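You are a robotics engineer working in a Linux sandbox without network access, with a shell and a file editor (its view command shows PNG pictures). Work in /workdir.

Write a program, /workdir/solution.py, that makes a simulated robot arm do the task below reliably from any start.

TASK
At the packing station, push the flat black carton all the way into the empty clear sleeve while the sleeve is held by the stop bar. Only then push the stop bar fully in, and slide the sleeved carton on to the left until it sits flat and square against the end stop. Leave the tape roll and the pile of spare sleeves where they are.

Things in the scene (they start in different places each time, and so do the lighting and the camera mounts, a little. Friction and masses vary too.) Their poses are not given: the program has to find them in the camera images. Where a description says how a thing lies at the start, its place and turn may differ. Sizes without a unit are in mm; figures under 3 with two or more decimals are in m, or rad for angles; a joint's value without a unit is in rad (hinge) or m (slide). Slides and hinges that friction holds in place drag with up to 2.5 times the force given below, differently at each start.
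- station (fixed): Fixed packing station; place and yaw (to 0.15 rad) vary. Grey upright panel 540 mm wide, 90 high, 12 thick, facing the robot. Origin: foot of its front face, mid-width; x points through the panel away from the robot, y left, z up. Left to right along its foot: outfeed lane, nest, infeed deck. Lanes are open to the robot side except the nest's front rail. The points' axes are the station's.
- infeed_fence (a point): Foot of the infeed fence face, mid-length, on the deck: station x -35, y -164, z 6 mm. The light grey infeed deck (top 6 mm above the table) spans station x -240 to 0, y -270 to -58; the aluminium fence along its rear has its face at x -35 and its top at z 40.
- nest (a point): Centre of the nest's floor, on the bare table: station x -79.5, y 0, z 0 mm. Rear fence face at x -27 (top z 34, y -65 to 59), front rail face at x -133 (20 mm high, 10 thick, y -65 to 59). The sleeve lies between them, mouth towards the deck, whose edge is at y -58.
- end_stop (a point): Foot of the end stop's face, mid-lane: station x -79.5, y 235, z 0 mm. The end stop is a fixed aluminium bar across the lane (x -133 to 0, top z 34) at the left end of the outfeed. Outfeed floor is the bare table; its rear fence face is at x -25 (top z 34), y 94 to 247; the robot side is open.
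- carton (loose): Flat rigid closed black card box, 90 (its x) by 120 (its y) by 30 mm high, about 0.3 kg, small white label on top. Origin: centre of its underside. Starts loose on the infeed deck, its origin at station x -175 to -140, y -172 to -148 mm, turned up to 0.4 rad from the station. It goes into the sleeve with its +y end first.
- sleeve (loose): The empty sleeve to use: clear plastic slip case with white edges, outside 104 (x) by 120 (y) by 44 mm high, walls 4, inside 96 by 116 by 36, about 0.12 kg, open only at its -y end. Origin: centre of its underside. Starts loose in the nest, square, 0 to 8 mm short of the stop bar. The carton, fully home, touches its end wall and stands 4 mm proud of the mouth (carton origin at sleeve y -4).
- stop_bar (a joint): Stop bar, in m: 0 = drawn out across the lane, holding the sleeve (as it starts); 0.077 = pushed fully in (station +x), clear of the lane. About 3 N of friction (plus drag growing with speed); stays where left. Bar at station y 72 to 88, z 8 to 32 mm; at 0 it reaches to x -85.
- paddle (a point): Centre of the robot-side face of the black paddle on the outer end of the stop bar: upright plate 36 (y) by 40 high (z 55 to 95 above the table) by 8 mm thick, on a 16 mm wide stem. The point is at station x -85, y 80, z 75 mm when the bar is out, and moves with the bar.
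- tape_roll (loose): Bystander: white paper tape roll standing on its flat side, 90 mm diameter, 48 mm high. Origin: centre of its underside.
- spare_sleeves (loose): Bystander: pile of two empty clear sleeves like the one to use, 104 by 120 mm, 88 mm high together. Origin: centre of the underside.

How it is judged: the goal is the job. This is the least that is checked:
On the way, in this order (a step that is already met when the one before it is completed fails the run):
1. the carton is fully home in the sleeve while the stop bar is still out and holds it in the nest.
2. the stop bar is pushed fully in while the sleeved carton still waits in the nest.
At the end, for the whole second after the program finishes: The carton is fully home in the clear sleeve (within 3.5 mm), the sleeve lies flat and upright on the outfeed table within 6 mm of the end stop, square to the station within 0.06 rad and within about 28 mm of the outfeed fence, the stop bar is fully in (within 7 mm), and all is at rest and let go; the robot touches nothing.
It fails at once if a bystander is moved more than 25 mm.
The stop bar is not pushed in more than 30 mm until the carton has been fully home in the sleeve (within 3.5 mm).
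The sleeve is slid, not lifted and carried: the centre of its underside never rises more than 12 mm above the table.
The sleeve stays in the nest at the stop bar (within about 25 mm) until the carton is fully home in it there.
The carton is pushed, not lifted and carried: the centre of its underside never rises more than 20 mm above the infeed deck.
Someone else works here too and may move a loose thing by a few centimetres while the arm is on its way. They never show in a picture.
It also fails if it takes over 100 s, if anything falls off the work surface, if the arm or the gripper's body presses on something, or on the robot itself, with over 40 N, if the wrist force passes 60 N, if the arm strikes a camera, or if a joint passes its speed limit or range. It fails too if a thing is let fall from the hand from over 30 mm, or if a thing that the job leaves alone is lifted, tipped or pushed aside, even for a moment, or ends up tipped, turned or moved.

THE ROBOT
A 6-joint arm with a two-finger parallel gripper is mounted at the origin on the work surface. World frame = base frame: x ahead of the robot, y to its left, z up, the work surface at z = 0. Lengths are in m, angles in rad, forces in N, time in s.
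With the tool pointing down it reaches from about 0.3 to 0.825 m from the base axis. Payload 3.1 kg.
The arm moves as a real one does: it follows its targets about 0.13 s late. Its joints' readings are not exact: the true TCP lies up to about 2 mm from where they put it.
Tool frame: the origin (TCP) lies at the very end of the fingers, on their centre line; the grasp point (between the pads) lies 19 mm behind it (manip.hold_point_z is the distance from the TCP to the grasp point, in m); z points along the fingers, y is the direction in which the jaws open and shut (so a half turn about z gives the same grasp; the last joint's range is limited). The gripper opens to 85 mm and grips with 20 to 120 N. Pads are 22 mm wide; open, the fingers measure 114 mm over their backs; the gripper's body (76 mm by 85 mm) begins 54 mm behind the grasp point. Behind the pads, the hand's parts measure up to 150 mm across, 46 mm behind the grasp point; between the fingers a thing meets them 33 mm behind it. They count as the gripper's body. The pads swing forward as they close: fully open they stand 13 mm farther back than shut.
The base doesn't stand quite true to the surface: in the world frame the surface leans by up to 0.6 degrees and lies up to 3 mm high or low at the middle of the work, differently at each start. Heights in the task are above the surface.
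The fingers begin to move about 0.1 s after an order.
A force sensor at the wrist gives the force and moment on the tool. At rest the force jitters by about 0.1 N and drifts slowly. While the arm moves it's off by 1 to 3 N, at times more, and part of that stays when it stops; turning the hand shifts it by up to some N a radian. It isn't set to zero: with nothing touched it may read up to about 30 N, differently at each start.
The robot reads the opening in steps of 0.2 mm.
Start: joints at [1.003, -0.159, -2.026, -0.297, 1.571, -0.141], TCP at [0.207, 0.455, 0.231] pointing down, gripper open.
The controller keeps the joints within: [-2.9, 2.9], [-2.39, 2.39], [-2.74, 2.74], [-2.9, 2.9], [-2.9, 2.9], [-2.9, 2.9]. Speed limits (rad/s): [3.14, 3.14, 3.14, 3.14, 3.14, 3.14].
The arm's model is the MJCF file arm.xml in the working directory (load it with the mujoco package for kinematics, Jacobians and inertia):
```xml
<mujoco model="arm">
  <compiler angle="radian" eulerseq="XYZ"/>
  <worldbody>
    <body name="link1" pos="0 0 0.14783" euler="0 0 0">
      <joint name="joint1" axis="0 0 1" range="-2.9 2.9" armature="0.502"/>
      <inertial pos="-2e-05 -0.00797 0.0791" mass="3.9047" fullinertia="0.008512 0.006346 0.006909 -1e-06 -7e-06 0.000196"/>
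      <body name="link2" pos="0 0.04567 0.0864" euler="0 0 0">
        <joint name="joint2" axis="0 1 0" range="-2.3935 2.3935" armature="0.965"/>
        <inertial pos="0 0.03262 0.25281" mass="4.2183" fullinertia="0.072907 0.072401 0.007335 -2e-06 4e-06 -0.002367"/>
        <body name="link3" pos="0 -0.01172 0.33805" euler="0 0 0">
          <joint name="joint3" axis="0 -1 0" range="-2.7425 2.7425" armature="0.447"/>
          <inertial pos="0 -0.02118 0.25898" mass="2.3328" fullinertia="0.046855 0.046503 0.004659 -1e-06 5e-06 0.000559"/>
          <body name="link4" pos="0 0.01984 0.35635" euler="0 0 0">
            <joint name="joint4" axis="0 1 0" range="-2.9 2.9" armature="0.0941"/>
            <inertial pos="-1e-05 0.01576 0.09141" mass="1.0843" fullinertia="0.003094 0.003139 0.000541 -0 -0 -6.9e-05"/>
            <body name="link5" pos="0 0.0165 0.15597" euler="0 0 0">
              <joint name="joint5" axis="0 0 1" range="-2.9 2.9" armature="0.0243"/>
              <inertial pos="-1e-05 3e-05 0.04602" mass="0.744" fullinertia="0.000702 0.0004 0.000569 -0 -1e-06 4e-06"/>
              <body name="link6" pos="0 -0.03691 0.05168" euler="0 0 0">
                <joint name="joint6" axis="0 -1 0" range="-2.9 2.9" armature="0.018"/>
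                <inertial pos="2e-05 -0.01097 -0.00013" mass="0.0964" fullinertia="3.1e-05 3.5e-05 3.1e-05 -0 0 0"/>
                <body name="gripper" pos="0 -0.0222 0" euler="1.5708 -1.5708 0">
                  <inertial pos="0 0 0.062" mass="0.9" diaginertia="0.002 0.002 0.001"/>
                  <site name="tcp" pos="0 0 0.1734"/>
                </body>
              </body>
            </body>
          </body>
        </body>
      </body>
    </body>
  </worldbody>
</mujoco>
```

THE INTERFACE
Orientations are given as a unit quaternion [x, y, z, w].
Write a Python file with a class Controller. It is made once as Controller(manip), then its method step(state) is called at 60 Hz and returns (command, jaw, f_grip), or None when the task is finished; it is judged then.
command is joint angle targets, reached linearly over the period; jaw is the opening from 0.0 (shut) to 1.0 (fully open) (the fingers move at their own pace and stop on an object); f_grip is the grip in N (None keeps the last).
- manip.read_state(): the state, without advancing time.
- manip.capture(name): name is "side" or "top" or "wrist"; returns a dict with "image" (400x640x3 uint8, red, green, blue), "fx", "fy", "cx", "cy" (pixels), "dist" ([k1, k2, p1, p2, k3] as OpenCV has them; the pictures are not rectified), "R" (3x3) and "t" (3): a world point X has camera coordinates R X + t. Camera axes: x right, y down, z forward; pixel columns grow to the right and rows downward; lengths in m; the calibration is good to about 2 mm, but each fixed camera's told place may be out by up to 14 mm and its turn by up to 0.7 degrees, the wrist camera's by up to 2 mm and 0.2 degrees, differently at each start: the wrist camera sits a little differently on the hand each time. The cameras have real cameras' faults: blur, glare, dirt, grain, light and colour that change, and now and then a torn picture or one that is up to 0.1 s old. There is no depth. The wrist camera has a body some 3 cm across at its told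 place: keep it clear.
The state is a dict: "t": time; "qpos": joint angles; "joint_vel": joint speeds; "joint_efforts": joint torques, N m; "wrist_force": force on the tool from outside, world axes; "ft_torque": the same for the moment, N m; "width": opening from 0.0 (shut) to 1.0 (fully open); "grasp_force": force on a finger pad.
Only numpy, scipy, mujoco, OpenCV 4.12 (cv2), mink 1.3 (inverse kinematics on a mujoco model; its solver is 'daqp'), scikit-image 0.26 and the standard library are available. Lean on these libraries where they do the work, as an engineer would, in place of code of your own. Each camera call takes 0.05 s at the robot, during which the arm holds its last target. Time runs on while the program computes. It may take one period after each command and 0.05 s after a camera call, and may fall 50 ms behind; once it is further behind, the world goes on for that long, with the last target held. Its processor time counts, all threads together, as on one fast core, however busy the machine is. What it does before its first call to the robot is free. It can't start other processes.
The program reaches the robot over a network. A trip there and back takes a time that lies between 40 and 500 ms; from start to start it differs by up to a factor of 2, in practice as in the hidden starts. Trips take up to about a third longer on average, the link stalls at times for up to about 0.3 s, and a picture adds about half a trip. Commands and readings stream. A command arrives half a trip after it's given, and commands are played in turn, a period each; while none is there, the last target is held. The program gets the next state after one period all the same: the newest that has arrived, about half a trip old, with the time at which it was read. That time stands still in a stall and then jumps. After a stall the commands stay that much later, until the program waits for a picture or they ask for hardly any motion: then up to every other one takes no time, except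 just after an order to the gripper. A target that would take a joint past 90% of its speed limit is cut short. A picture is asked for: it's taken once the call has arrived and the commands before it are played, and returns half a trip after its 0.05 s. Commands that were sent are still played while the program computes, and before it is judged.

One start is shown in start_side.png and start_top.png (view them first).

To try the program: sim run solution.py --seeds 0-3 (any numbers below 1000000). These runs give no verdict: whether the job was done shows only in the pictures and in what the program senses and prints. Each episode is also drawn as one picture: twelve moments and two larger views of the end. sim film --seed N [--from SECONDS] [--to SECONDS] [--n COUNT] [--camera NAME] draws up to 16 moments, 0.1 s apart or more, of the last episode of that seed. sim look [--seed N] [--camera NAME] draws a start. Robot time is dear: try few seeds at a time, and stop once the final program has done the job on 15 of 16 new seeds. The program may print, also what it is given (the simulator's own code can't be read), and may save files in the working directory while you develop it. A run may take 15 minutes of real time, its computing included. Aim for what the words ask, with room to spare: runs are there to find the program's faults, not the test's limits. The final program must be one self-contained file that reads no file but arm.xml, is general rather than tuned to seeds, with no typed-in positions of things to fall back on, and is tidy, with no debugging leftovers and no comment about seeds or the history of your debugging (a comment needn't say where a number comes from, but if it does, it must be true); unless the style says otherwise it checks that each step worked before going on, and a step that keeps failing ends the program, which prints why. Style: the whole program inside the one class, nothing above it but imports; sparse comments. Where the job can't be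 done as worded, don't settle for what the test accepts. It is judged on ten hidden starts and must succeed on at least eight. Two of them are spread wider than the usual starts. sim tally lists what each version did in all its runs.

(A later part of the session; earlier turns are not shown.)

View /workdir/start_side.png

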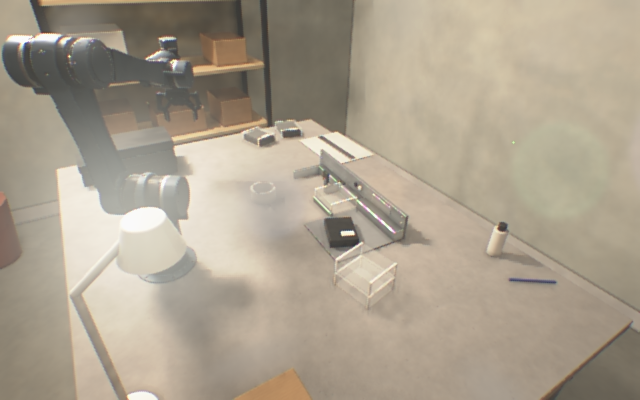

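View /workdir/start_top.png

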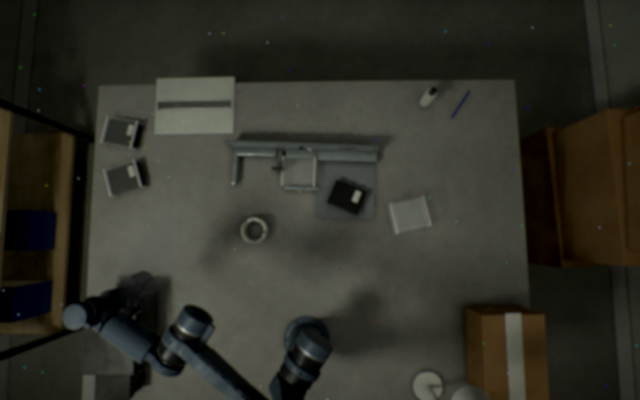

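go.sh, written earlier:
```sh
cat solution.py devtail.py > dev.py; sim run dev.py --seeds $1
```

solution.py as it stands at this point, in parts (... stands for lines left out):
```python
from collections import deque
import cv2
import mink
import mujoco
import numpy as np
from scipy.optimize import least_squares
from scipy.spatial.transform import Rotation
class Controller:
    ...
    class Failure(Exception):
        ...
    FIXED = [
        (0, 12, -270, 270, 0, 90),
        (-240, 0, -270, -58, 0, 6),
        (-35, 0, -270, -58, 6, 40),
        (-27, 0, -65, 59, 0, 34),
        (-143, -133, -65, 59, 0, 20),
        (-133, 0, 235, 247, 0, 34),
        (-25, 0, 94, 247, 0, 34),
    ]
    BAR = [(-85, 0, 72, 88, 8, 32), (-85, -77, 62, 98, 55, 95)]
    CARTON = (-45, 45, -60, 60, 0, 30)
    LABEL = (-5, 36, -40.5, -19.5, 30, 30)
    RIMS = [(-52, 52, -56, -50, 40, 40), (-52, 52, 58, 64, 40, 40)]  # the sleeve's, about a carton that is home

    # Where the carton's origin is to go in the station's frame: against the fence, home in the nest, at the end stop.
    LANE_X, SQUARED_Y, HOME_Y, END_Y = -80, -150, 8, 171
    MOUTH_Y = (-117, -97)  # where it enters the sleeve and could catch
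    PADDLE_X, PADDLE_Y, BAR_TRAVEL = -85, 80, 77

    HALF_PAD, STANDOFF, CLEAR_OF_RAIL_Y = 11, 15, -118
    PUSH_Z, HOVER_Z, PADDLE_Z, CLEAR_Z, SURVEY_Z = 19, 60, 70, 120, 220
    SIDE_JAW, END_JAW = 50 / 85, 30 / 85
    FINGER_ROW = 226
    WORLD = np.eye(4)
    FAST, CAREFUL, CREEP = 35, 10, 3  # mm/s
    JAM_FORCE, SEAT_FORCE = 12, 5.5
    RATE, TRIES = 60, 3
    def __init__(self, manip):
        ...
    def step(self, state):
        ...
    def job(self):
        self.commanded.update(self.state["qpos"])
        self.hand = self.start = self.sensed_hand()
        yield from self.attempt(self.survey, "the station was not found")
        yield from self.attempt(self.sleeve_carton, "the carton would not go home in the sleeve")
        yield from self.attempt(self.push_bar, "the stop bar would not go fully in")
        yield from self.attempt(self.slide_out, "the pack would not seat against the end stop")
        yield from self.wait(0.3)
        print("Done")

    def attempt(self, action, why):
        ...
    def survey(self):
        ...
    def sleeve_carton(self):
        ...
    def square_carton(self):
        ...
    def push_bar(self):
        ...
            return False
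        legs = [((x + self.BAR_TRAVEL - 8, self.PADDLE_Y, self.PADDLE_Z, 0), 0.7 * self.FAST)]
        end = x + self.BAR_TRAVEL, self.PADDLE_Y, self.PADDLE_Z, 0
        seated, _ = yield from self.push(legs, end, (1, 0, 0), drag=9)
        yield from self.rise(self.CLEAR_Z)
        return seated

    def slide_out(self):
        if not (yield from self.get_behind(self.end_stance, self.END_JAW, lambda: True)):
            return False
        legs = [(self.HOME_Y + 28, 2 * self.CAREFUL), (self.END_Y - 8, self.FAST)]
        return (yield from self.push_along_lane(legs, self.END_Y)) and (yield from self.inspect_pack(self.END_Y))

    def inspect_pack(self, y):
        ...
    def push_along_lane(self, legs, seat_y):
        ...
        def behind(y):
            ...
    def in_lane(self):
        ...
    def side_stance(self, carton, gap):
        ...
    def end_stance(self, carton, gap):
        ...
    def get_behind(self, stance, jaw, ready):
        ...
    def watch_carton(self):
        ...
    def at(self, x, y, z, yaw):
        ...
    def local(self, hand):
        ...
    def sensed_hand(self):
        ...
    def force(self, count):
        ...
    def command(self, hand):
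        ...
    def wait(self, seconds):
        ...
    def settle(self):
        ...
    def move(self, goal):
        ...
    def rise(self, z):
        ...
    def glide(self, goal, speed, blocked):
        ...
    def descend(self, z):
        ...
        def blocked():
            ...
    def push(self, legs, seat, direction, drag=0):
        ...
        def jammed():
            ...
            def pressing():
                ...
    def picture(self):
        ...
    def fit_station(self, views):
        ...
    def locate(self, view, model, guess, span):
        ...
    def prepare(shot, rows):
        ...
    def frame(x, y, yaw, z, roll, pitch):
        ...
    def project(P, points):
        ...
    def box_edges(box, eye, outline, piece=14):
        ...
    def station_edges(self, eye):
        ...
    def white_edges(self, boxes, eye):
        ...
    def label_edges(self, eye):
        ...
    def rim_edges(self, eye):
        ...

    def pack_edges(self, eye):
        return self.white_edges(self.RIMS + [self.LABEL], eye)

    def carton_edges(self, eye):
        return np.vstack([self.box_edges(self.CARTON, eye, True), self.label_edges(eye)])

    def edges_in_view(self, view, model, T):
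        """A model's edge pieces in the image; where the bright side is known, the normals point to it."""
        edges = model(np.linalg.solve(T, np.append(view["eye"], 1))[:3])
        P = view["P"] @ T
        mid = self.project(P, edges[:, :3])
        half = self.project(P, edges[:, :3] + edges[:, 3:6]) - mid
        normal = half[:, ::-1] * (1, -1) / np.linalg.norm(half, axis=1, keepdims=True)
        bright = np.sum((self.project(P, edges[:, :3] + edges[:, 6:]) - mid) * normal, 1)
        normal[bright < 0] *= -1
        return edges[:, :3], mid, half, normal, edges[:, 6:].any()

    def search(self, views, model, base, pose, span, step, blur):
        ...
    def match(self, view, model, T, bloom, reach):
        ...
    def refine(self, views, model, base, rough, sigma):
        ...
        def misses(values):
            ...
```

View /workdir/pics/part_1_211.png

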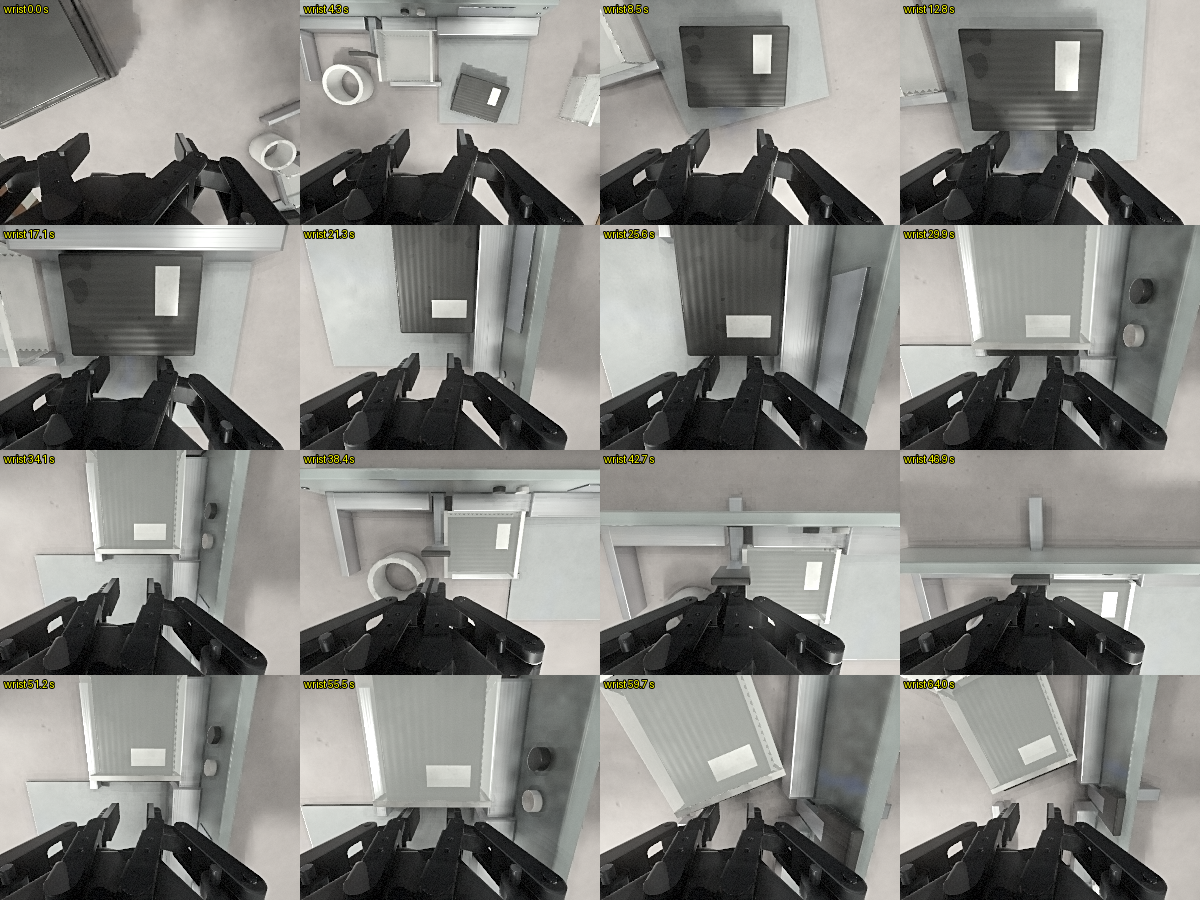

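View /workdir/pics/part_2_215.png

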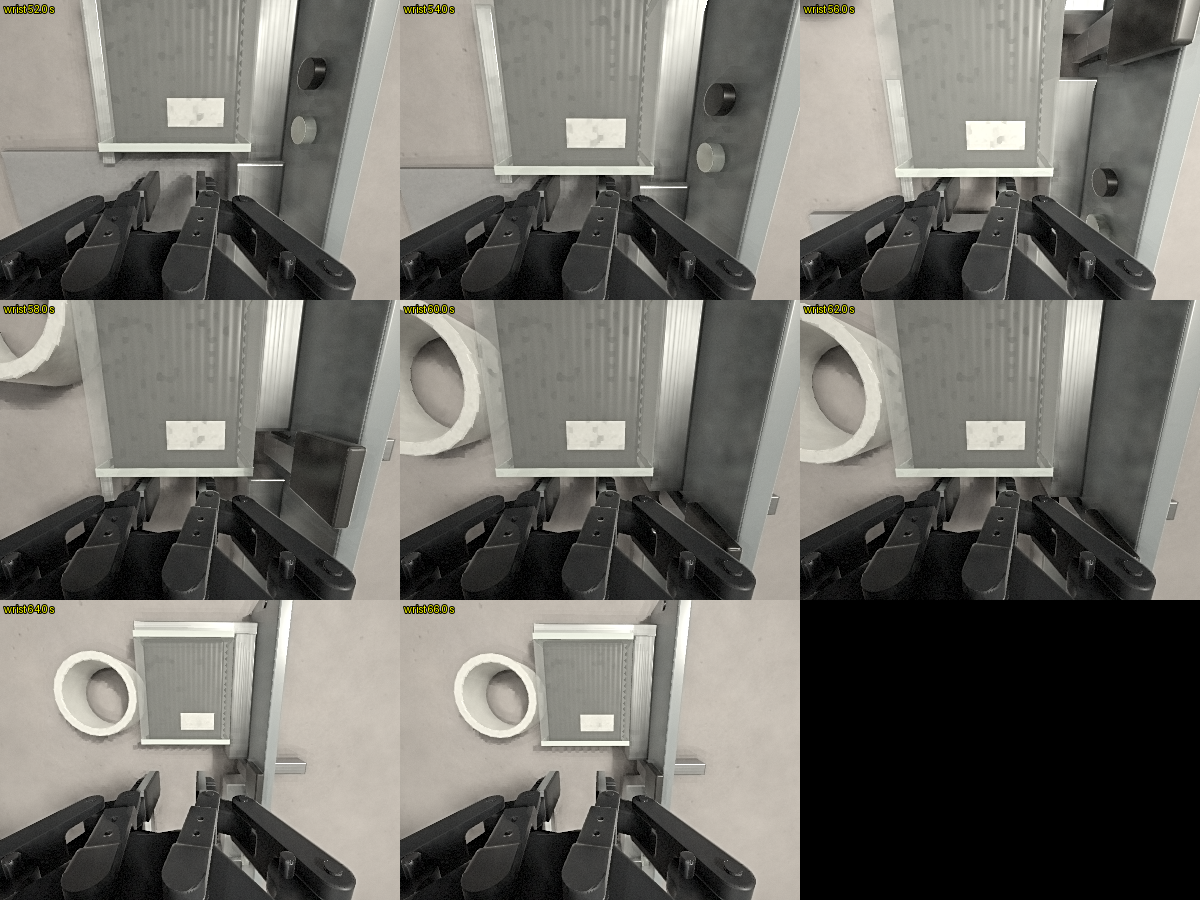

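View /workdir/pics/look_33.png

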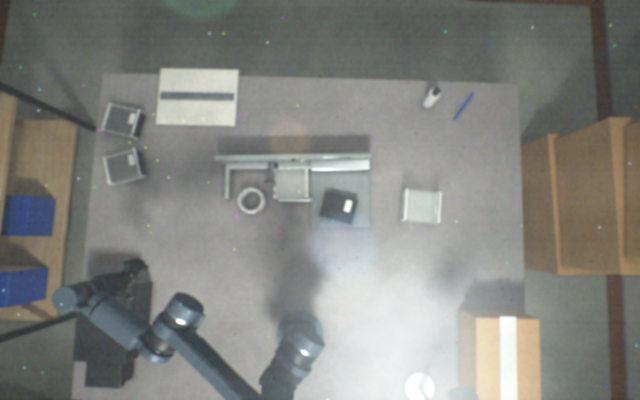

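```bash
cd /workdir; python - <<'E'
s=open('solution.py').read()
def rep(a,b):
    global s
    assert s.count(a)==1,a
    s=s.replace(a,b)
rep("    def edges_in_view(",'''    def roll_edges(self, eye):
        angle = np.linspace(0, 2 * np.pi, 24, endpoint=False)
        out = np.column_stack([np.cos(angle), np.sin(angle), 0 * angle])
        return np.vstack([np.hstack([radius * out + (0, 0, self.ROLL_HEIGHT), 3 * np.cross(out, (0, 0, 1)), side * out])
                          for radius, side in ((self.ROLL_RADIUS, -1), (self.ROLL_BORE, 1))])

    def edges_in_view(''')
rep("\n    # Where the carton's origin","    ROLL_RADIUS, ROLL_BORE, ROLL_HEIGHT = 45, 37, 48\n\n    # Where the carton's origin")
open('solution.py','w').write(s)
E
cat > t6.py <<'E'
import pickle,glob,time,cv2,numpy as np
from solution import Controller
V=Controller(None);np.set_printoptions(precision=1,suppress=True);I=np.eye(4)
for f in sorted(glob.glob('data/r_*')):
    L,F=pickle.load(open(f,'rb'));views,name,base,pose,_=F[0];B=V.frame(*pose)
    allv=[dict(v,image=np.float32(v['image'])+30) for v in views+[F[-1][0][0]]]
    for v in allv:
        r=V.search([v],V.roll_edges,B,np.array([-200,100,0,0,0,0.]),(130,150,0,1),3,2)
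        p,n,s,w=V.refine([v],V.roll_edges,B,r,(10,10))
        r2=V.search([v],V.roll_edges,B,np.array([-125,150,0,0,0,0.]),(57,99,0,1),3,2)
        p2,n2,s2,w2=V.refine([v],V.roll_edges,B,r2,(10,10))
        print(f,p[:2],n,round(s,2),round(w,2),' | lane',p2[:2],n2,round(s2,2),round(w2,2),end='')
        if n>44:
            H=(v['P']@B)@np.array([[.25,0,p[0]-60],[0,.25,p[1]-60],[0,0,48],[0,0,1]])
            im=cv2.warpPerspective(v['image'].mean(2),H,(480,480),flags=cv2.WARP_INVERSE_MAP|1)
            g=np.gradient(cv2.warpPolar(im,(240,90),(240,240),240,0).mean(0));print(' radii',(120+g[120:].argmax())/4,(120+g[120:].argmin())/4,end='')
        print()
E
python t6.py
```

```text
data/r_557_-14.pkl [-180.1  143.4] 31 0.97 0.71  | lane [-180.1  143.4] 31 0.97 0.71
data/r_557_-14.pkl [-179.4  145.5] 32 1.0 0.76  | lane [-179.4  145.5] 32 1.0 0.76
data/r_557_-14.pkl [-104.4   -8. ] 5 0.42 0.16  | lane [-182.   51.] 0 0.0 0.0
data/r_571_-15.pkl [-192.7  144.6] 16 0.94 0.7  | lane [-186.1  139.5] 11 0.58 0.3
data/r_571_-15.pkl [-190.9  145.1] 48 1.0 0.61  | lane [-190.6  145.1] 48 1.0 0.6 radii 35.5 44.75
data/r_571_-15.pkl [-192.6  142.8] 48 1.0 0.49  | lane [-104.3   77. ] 10 0.56 0.28 radii 35.5 44.75
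data/r_580_-24.pkl [-185.8  168. ] 19 0.95 0.71  | lane [-185.7  168. ] 19 0.95 0.71
data/r_580_-24.pkl [-184.3  166.8] 48 1.0 0.51  | lane [-184.2  166.6] 48 1.0 0.51 radii 35.5 44.25
data/r_580_-24.pkl [-183.8  168.5] 39 0.81 0.36  | lane [-183.6  168.2] 42 0.88 0.39
data/r_591_62.pkl [-224.7   25.9] 11 0.85 0.54  | lane [-88.7 162.5] 6 0.12 0.05
data/r_591_62.pkl [-224.3   27.7] 15 1.0 0.62  | lane [-125.6  108. ] 7 0.15 0.06
data/r_591_62.pkl [-94.6  75.9] 7 0.44 0.24  | lane [-163.8  137.6] 4 0.09 0.04
data/r_598_-142.pkl [-172.7   -5.5] 9 0.35 0.18  | lane [-121.7  123.2] 7 0.15 0.04
data/r_598_-142.pkl [-207.6  195.4] 9 0.53 0.29  | lane [-124.4  100.3] 11 0.23 0.11
data/r_598_-142.pkl [-192.1  234.8] 12 0.46 0.22  | lane [-86.8 157.3] 21 0.44 0.16
data/r_608_42.pkl [-218.2  123.2] 26 1.0 0.74  | lane [-83.7 142.3] 12 0.25 0.1
data/r_608_42.pkl [-217.7  124.1] 26 1.0 0.72  | lane [-101.  237.] 0 0.0 0.0
data/r_608_42.pkl [-218.8  122.1] 36 1.0 0.69  | lane [-116.3   78.3] 9 0.5 0.24
data/r_608_98.pkl [-232.3   97.3] 21 0.95 0.72  | lane [-106.4  160. ] 6 0.12 0.06
data/r_608_98.pkl [-231.2   97.2] 22 1.0 0.78  | lane [-126.8  103.2] 10 0.21 0.11
data/r_608_98.pkl [-231.2   96. ] 26 1.0 0.6  | lane [-68.6 157.3] 17 0.35 0.14
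data/r_650_154.pkl [-172.9   -3.3] 9 0.35 0.21  | lane [-181.4   77.4] 8 0.36 0.07
data/r_650_154.pkl [-278.2   23.6] 3 1.0 0.81  | lane [-98. 231.] 0 0.0 0.0
data/r_650_154.pkl [-103.5   77.5] 9 0.5 0.25  | lane [-105.6   77.5] 9 0.5 0.25
data/r_652_58.pkl [-95.4  -6.2] 21 0.44 0.2  | lane [-85.2 155.1] 12 0.25 0.06
data/r_652_58.pkl [-227.4    4.3] 3 0.25 0.1  | lane [-67.7 232.2] 1 1.0 0.27
data/r_652_58.pkl [-225.8   51.1] 3 1.0 0.59  | lane [-92.   51.8] 3 1.0 0.48
data/r_675_12.pkl [-233.1   82.3] 16 1.0 0.83  | lane [-162.7  185.6] 9 0.19 0.05
data/r_675_12.pkl [-231.8   83. ] 16 1.0 0.86  | lane [-95.7 202.7] 7 0.41 0.19
data/r_675_12.pkl [-234.4   82.9] 20 1.0 0.75  | lane [-106.7   79.7] 7 0.39 0.24
data/r_682_52.pkl [-240.7  116.6] 14 1.0 0.84  | lane [-89.6 164. ] 8 0.17 0.06
data/r_682_52.pkl [-240.2  117.9] 16 1.0 0.81  | lane [-121.7  103.5] 12 0.25 0.14
data/r_682_52.pkl [-242.1  113. ] 32 1.0 0.77  | lane [-109.2   76.1] 10 0.56 0.31
data/r_695_-25.pkl [-231.4   82.6] 10 0.5 0.15  | lane [-88.1 165. ] 14 0.29 0.08
data/r_695_-25.pkl [-222.4   51.5] 10 0.45 0.15  | lane [-102.4  213.8] 4 0.5 0.14
data/r_695_-25.pkl [-293.5   78.3] 13 1.0 0.76  | lane [-80.8  77.7] 11 0.61 0.25
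```

```bash
cd /workdir; python - <<'E'
s=open('solution.py').read()
def rep(a,b):
    global s
    assert s.count(a)==1,a
    s=s.replace(a,b)
rep("= 45, 37, 48","= 45, 36, 48")
rep("""        yield from self.attempt(self.slide_out,""","""        yield from self.attempt(self.lane_clear, "the tape roll stands in the outfeed lane and may not be moved")
        yield from self.attempt(self.slide_out,""")
rep("    def slide_out(self):",'''    def lane_clear(self):
        yield from self.move(self.at(-195, 140, self.SURVEY_Z, 0))
        view = yield from self.picture()
        base, outfeed = self.frame(*self.station), np.array([-128.0, 153, 0, 0, 0, 0])
        rough = self.search([view], self.roll_edges, base, outfeed, (69, 69, 0, 1), 3, 2)
        roll, count, share, _ = self.refine([view], self.roll_edges, base, rough, (10, 10))
        return count < 32 or share < 0.75 or roll[0] + self.ROLL_RADIUS < self.PACK_SIDE_X

    def slide_out(self):''')
rep("    PADDLE_X, PADDLE_Y,","    PACK_SIDE_X = -129  # the pack's open side, with the pack hard against the outfeed fence\n    PADDLE_X, PADDLE_Y,")
rep('"the station was not found"','"the station or the carton was not found"')
open('solution.py','w').write(s)
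E
awk 'length>120{print FNR": "length}' solution.py; sh go.sh 211,215 | grep -v 'cart \|pack '; sim tally | tail -1
```

```text
seed 211: ran (53.73 s, 0.76 s of it while the program computed)
  peaks (forces smoothed over 0.04 s; joint_speed as a share of its limit): {'wrist_N': 29.46, 'joint_speed': 0.67}
  printed:
    station [614.676  40.397   0.038   0.85    0.001  -0.001] 392 0.88 0.41 from [604.    32.     0.04]
    17.9 PUSH True over=1.4 peak=[-17.2   4.   13.3] med=[-1.1  0.  -0.3]
    33.2 PUSH True over=-0.1 peak=[ 0.9 -7.8  0.2] med=[-0.2 -1.8  0.3]
    35.4 labe [-81.226   8.506  -0.003] n=16 1.00 
    35.4 rim_ [-79.931   8.499  -0.003] n=52 0.93 
    47.6 PUSH True over=0.0 peak=[-22.6   1.3  12.8] med=[-4.1  0.2  1.3]
    50.0 roll [-141.954  152.547] n=45 0.94 
    50.8 roll [-141.88   152.558] n=45 0.94 
    51.6 roll [-141.877  152.557] n=45 0.94 
    Stopped: the tape roll stands in the outfeed lane and may not be moved
    data/r_615_40.pkl
seed 215: ran (52.62 s, 1.1 s of it while the program computed)
  peaks (forces smoothed over 0.04 s; joint_speed as a share of its limit): {'wrist_N': 24.59, 'joint_speed': 0.65}
  printed:
    station [598.413 -61.143   0.103  -0.484  -0.      0.   ] 372 0.88 0.45 from [580.   -64.     0.08]
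    17.3 PUSH True over=0.6 peak=[-15.3   6.1  12.2] med=[-1.  -0.  -0.2]
    32.5 PUSH True over=-0.7 peak=[ 0.2 -8.3 -2. ] med=[-0.3 -1.3 -0.5]
    34.5 labe [-81.98    7.376  -0.001] n=16 1.00 
    34.5 rim_ [-80.229   7.263  -0.   ] n=51 0.91 
    46.4 PUSH True over=0.1 peak=[-22.9   0.3   8.4] med=[-5.   0.  -0.3]
    48.9 roll [-171.917  164.542] n=47 0.98 
    49.7 roll [-171.958  164.52 ] n=47 0.98 
    50.5 roll [-171.904  164.543] n=47 0.98 
    Stopped: the tape roll stands in the outfeed lane and may not be moved
    data/r_598_-61.pkl
seed 211 drawn, picture: /workdir/pics/film_36_211.png
seed 215 drawn, picture: /workdir/pics/film_36_215.png
2 run
The program as it stands hasn't run.
```

```bash
cd /workdir; sed -i "s/PACK_SIDE_X = -129  # .*/PACK_SIDE_X = -131  # the pack's side towards the robot as it leaves along the nest fence/" solution.py
python - <<'E'
import cv2,numpy as np
o=[]
for f in ('pics/film_34_215.png','pics/film_36_215.png'):
    im=cv2.imread(f)
    a=im[0:225,0:300];b=im[450:675,900:1200]
    o.append(np.hstack([cv2.resize(x[85:130,95:165],None,fx=10,fy=10,interpolation=cv2.INTER_CUBIC) for x in (a,b)]))
m=np.vstack(o)
for x in range(0,1400,50): m[::4,x]=(0,0,255)
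cv2.imwrite('m.png',m)
E
sim run solution.py --seeds 300-307 | grep -v 'printed\|drawn'; sim tally | tail -3
```

View /workdir/m.png

```text
seed 300: ran (71.35 s, 0.89 s of it while the program computed)
  peaks (forces smoothed over 0.04 s; joint_speed as a share of its limit): {'wrist_N': 27.58, 'joint_speed': 0.73}
    Done
seed 301: ran (68.34 s, 0.62 s of it while the program computed)
  peaks (forces smoothed over 0.04 s; joint_speed as a share of its limit): {'wrist_N': 30.16, 'joint_speed': 0.69}
    Done
seed 302: ran (68.14 s, 0.72 s of it while the program computed)
  peaks (forces smoothed over 0.04 s; joint_speed as a share of its limit): {'wrist_N': 27.47, 'joint_speed': 0.75}
    Done
seed 303: ran (66.57 s, 0.66 s of it while the program computed)
  peaks (forces smoothed over 0.04 s; joint_speed as a share of its limit): {'wrist_N': 29.8, 'joint_speed': 0.72}
    Done
seed 304: ran (64.41 s, 0.82 s of it while the program computed)
  peaks (forces smoothed over 0.04 s; joint_speed as a share of its limit): {'wrist_N': 23.26, 'joint_speed': 0.75}
    Done
seed 305: ran (69.18 s, 0.78 s of it while the program computed)
  peaks (forces smoothed over 0.04 s; joint_speed as a share of its limit): {'wrist_N': 23.11, 'joint_speed': 0.74}
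    Done
seed 306: ran (65.37 s, 0.82 s of it while the program computed)
  peaks (forces smoothed over 0.04 s; joint_speed as a share of its limit): {'wrist_N': 20.52, 'joint_speed': 0.71}
    Done
seed 307: ran (68.79 s, 0.82 s of it while the program computed)
  peaks (forces smoothed over 0.04 s; joint_speed as a share of its limit): {'wrist_N': 27.59, 'joint_speed': 0.76}
    Done
8 run
version 8, solution.py: 16 runs, on seeds 200-215; peak wrist force 31 N, highest fall 0 mm, largest shift of a thing to be left alone 98 mm
version 9, dev.py: 2 runs, on seeds 211,215; peak wrist force 30 N, highest fall 0 mm, largest shift of a thing to be left alone 0 mm
version 10, solution.py as it stands: 8 runs, on seeds 300-307; peak wrist force 30 N, highest fall 0 mm, largest shift of a thing to be left alone 0 mm
```

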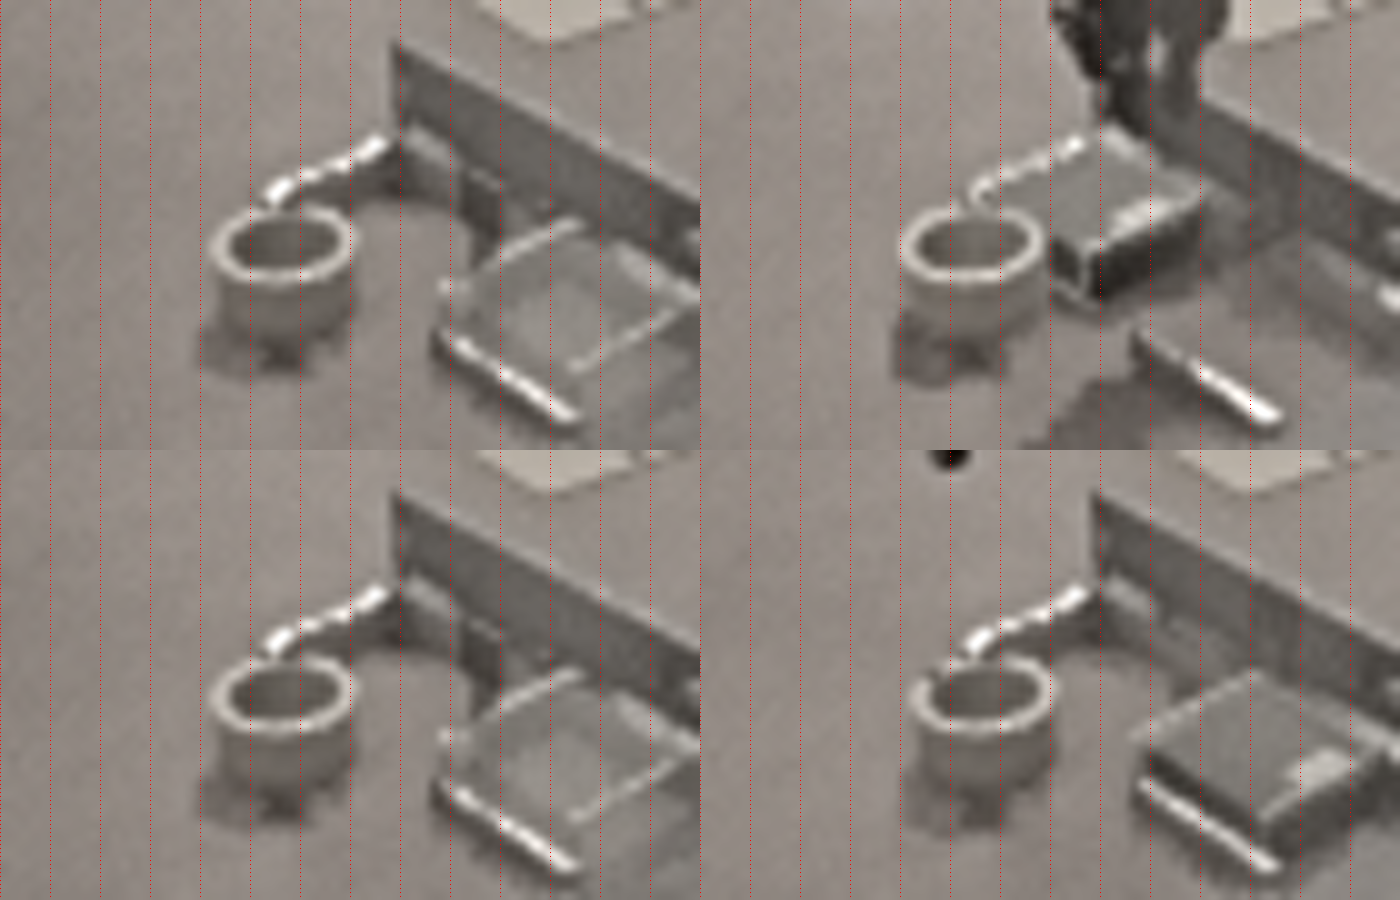

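```bash
cd /workdir; sim run solution.py --seeds 308-315 | grep -v 'printed\|drawn'; sim tally | tail -1; python - <<'E'
import cv2,glob,numpy as np
W=[]
for s in range(300,316):
    im=cv2.imread(glob.glob(f'pics/film_*_{s}.png')[-1])
    w=im[675:1000,100:540].copy();W.append(w);cv2.putText(w,str(s),(4,20),0,.7,(0,0,255),2)
cv2.imwrite('m.png',np.vstack([np.hstack(W[i:i+4]) for i in range(0,16,4)]))
E
```

View /workdir/m.png

```text
seed 308: ran (64.1 s, 0.97 s of it while the program computed)
  peaks (forces smoothed over 0.04 s; joint_speed as a share of its limit): {'wrist_N': 28.04, 'joint_speed': 0.72}
    Done
seed 309: ran (68.28 s, 0.88 s of it while the program computed)
  peaks (forces smoothed over 0.04 s; joint_speed as a share of its limit): {'wrist_N': 27.53, 'joint_speed': 0.74}
    Done
seed 310: ran (69.33 s, 1.19 s of it while the program computed)
  peaks (forces smoothed over 0.04 s; joint_speed as a share of its limit): {'wrist_N': 26.58, 'joint_speed': 0.73}
    Done
seed 311: ran (66.29 s, 0.94 s of it while the program computed)
  peaks (forces smoothed over 0.04 s; joint_speed as a share of its limit): {'wrist_N': 27.11, 'joint_speed': 0.75}
    Done
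seed 312: ran (69.15 s, 1.27 s of it while the program computed)
  peaks (forces smoothed over 0.04 s; joint_speed as a share of its limit): {'wrist_N': 26.88, 'joint_speed': 0.77}
    Done
seed 313: ran (65.52 s, 0.72 s of it while the program computed)
  peaks (forces smoothed over 0.04 s; joint_speed as a share of its limit): {'wrist_N': 23.86, 'joint_speed': 0.73}
    Done
seed 314: ran (66.27 s, 0.74 s of it while the program computed)
  peaks (forces smoothed over 0.04 s; joint_speed as a share of its limit): {'wrist_N': 31.09, 'joint_speed': 0.74}
    Done
seed 315: ran (73.36 s, 1.76 s of it while the program computed)
  peaks (forces smoothed over 0.04 s; joint_speed as a share of its limit): {'wrist_N': 27.19, 'joint_speed': 0.74}
    Done
8 run
version 10, solution.py as it stands: 16 runs, on seeds 300-315; peak wrist force 31 N, highest fall 0 mm, largest shift of a thing to be left alone 0 mm
```

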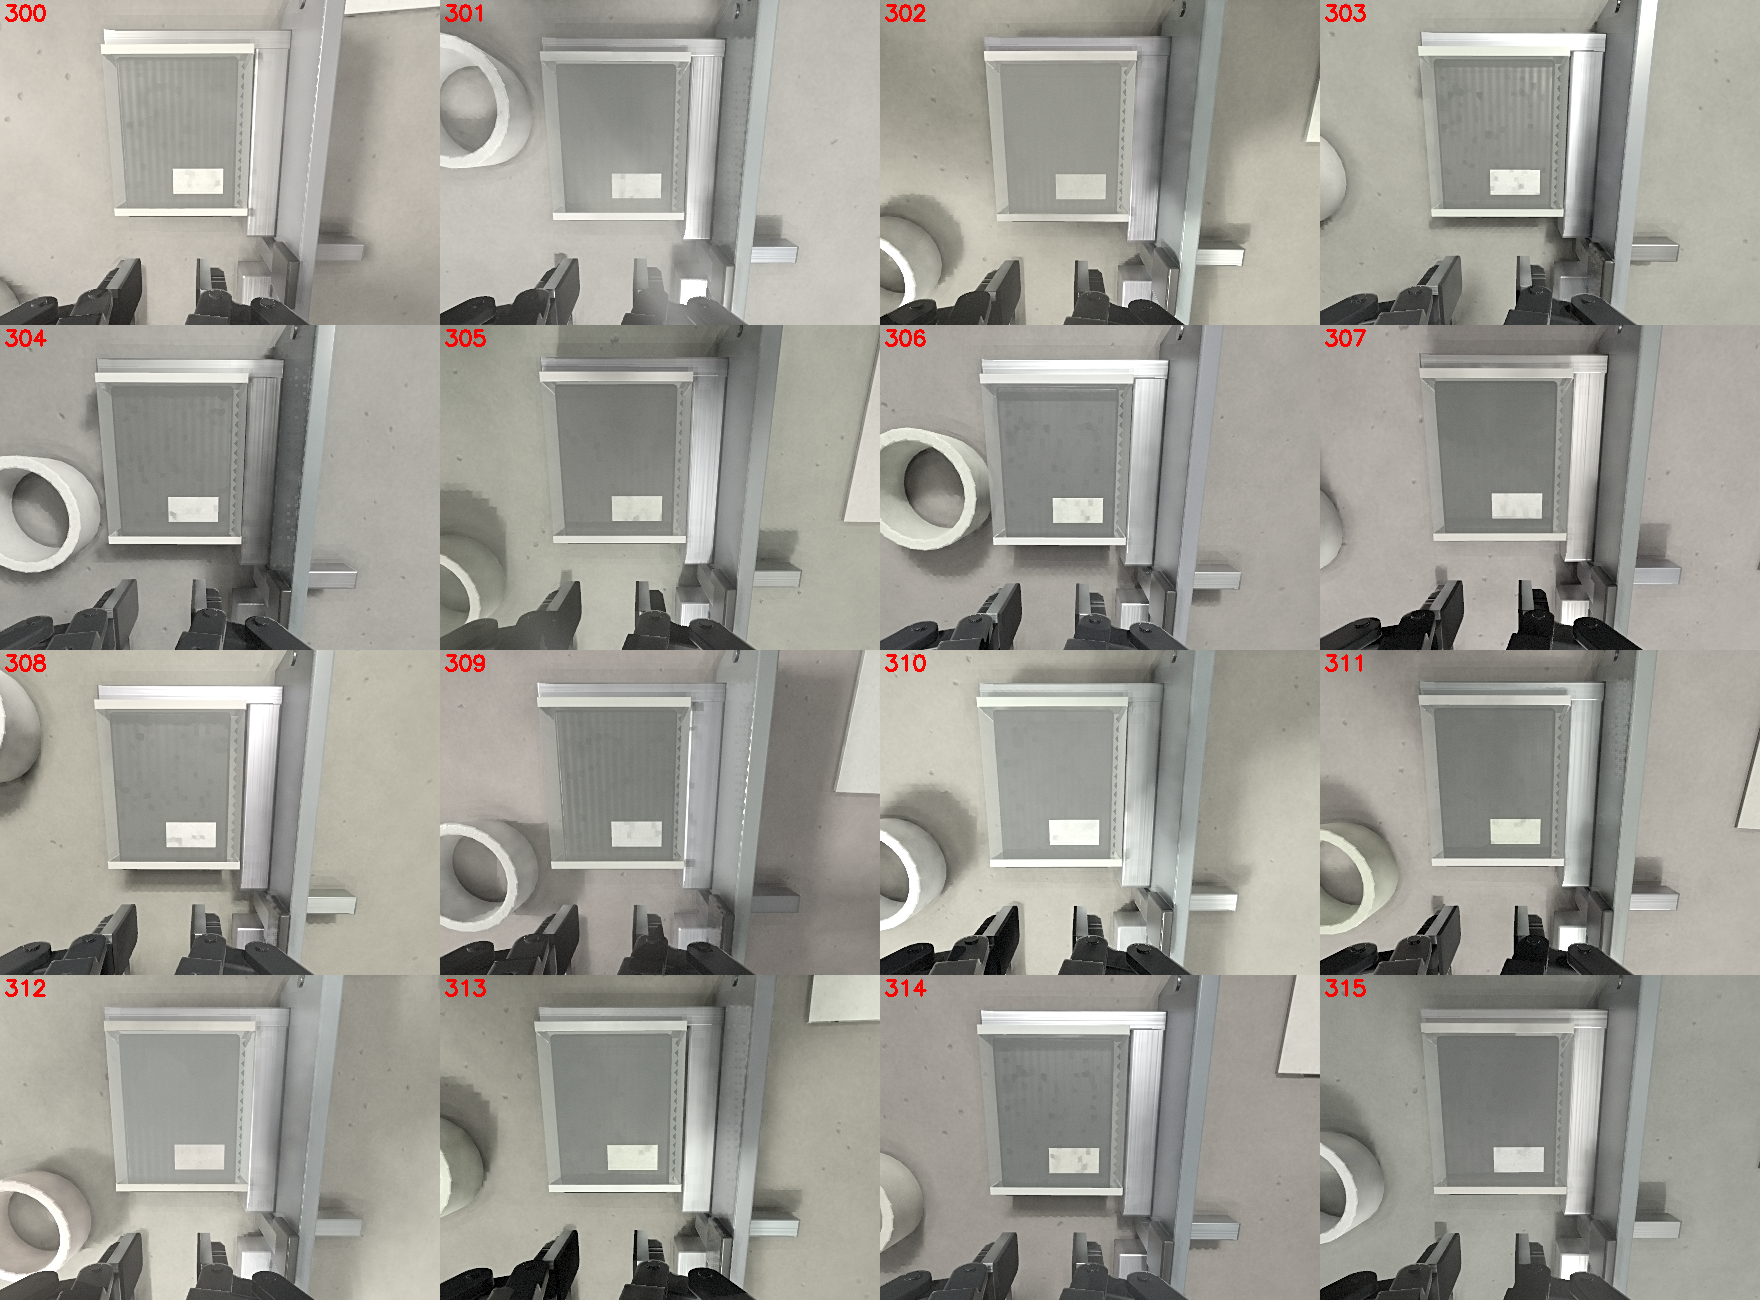

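```bash
cd /workdir; rm -rf probe*.py t[1-6].py vis.py keep.py dev*.py fault.py go.sh show.py lg.py replay.py looks.txt m*.png data __pycache__; ls; grep -n '#\|print' solution.py; sim tally | tail -1
```

```text
arm.xml
pics
solution.py
start_side.png
start_top.png
20:    # Boxes are (x0, x1, y0, y1, z0, z1) in their owner's frame.
21:    # Panel, deck, infeed fence, nest fence, nest rail, end stop, outfeed fence.
34:    RIMS = [(-52, 52, -56, -50, 40, 40), (-52, 52, 58, 64, 40, 40)]  # the sleeve's, about a carton that is home
37:    # Where the carton's origin is to go in the station's frame: against the fence, home in the nest, at the end stop.
39:    MOUTH_Y = (-117, -97)  # where it enters the sleeve and could catch
40:    PACK_SIDE_X = -131  # the pack's side towards the robot as it leaves along the nest fence
48:    FAST, CAREFUL, CREEP = 35, 10, 3  # mm/s
70:            print(f"Stopped: {why}")
73:    # The job
84:        print("Done")
239:    # Motion
343:    # Vision
352:        # Shadows run beside the rails and look like them, so neighbouring fits compete.
412:        edges[:, 6:] = 0  # either side may be the brighter one
version 10, solution.py as it stands: 16 runs, on seeds 300-315; peak wrist force 31 N, highest fall 0 mm, largest shift of a thing to be left alone 0 mm
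```

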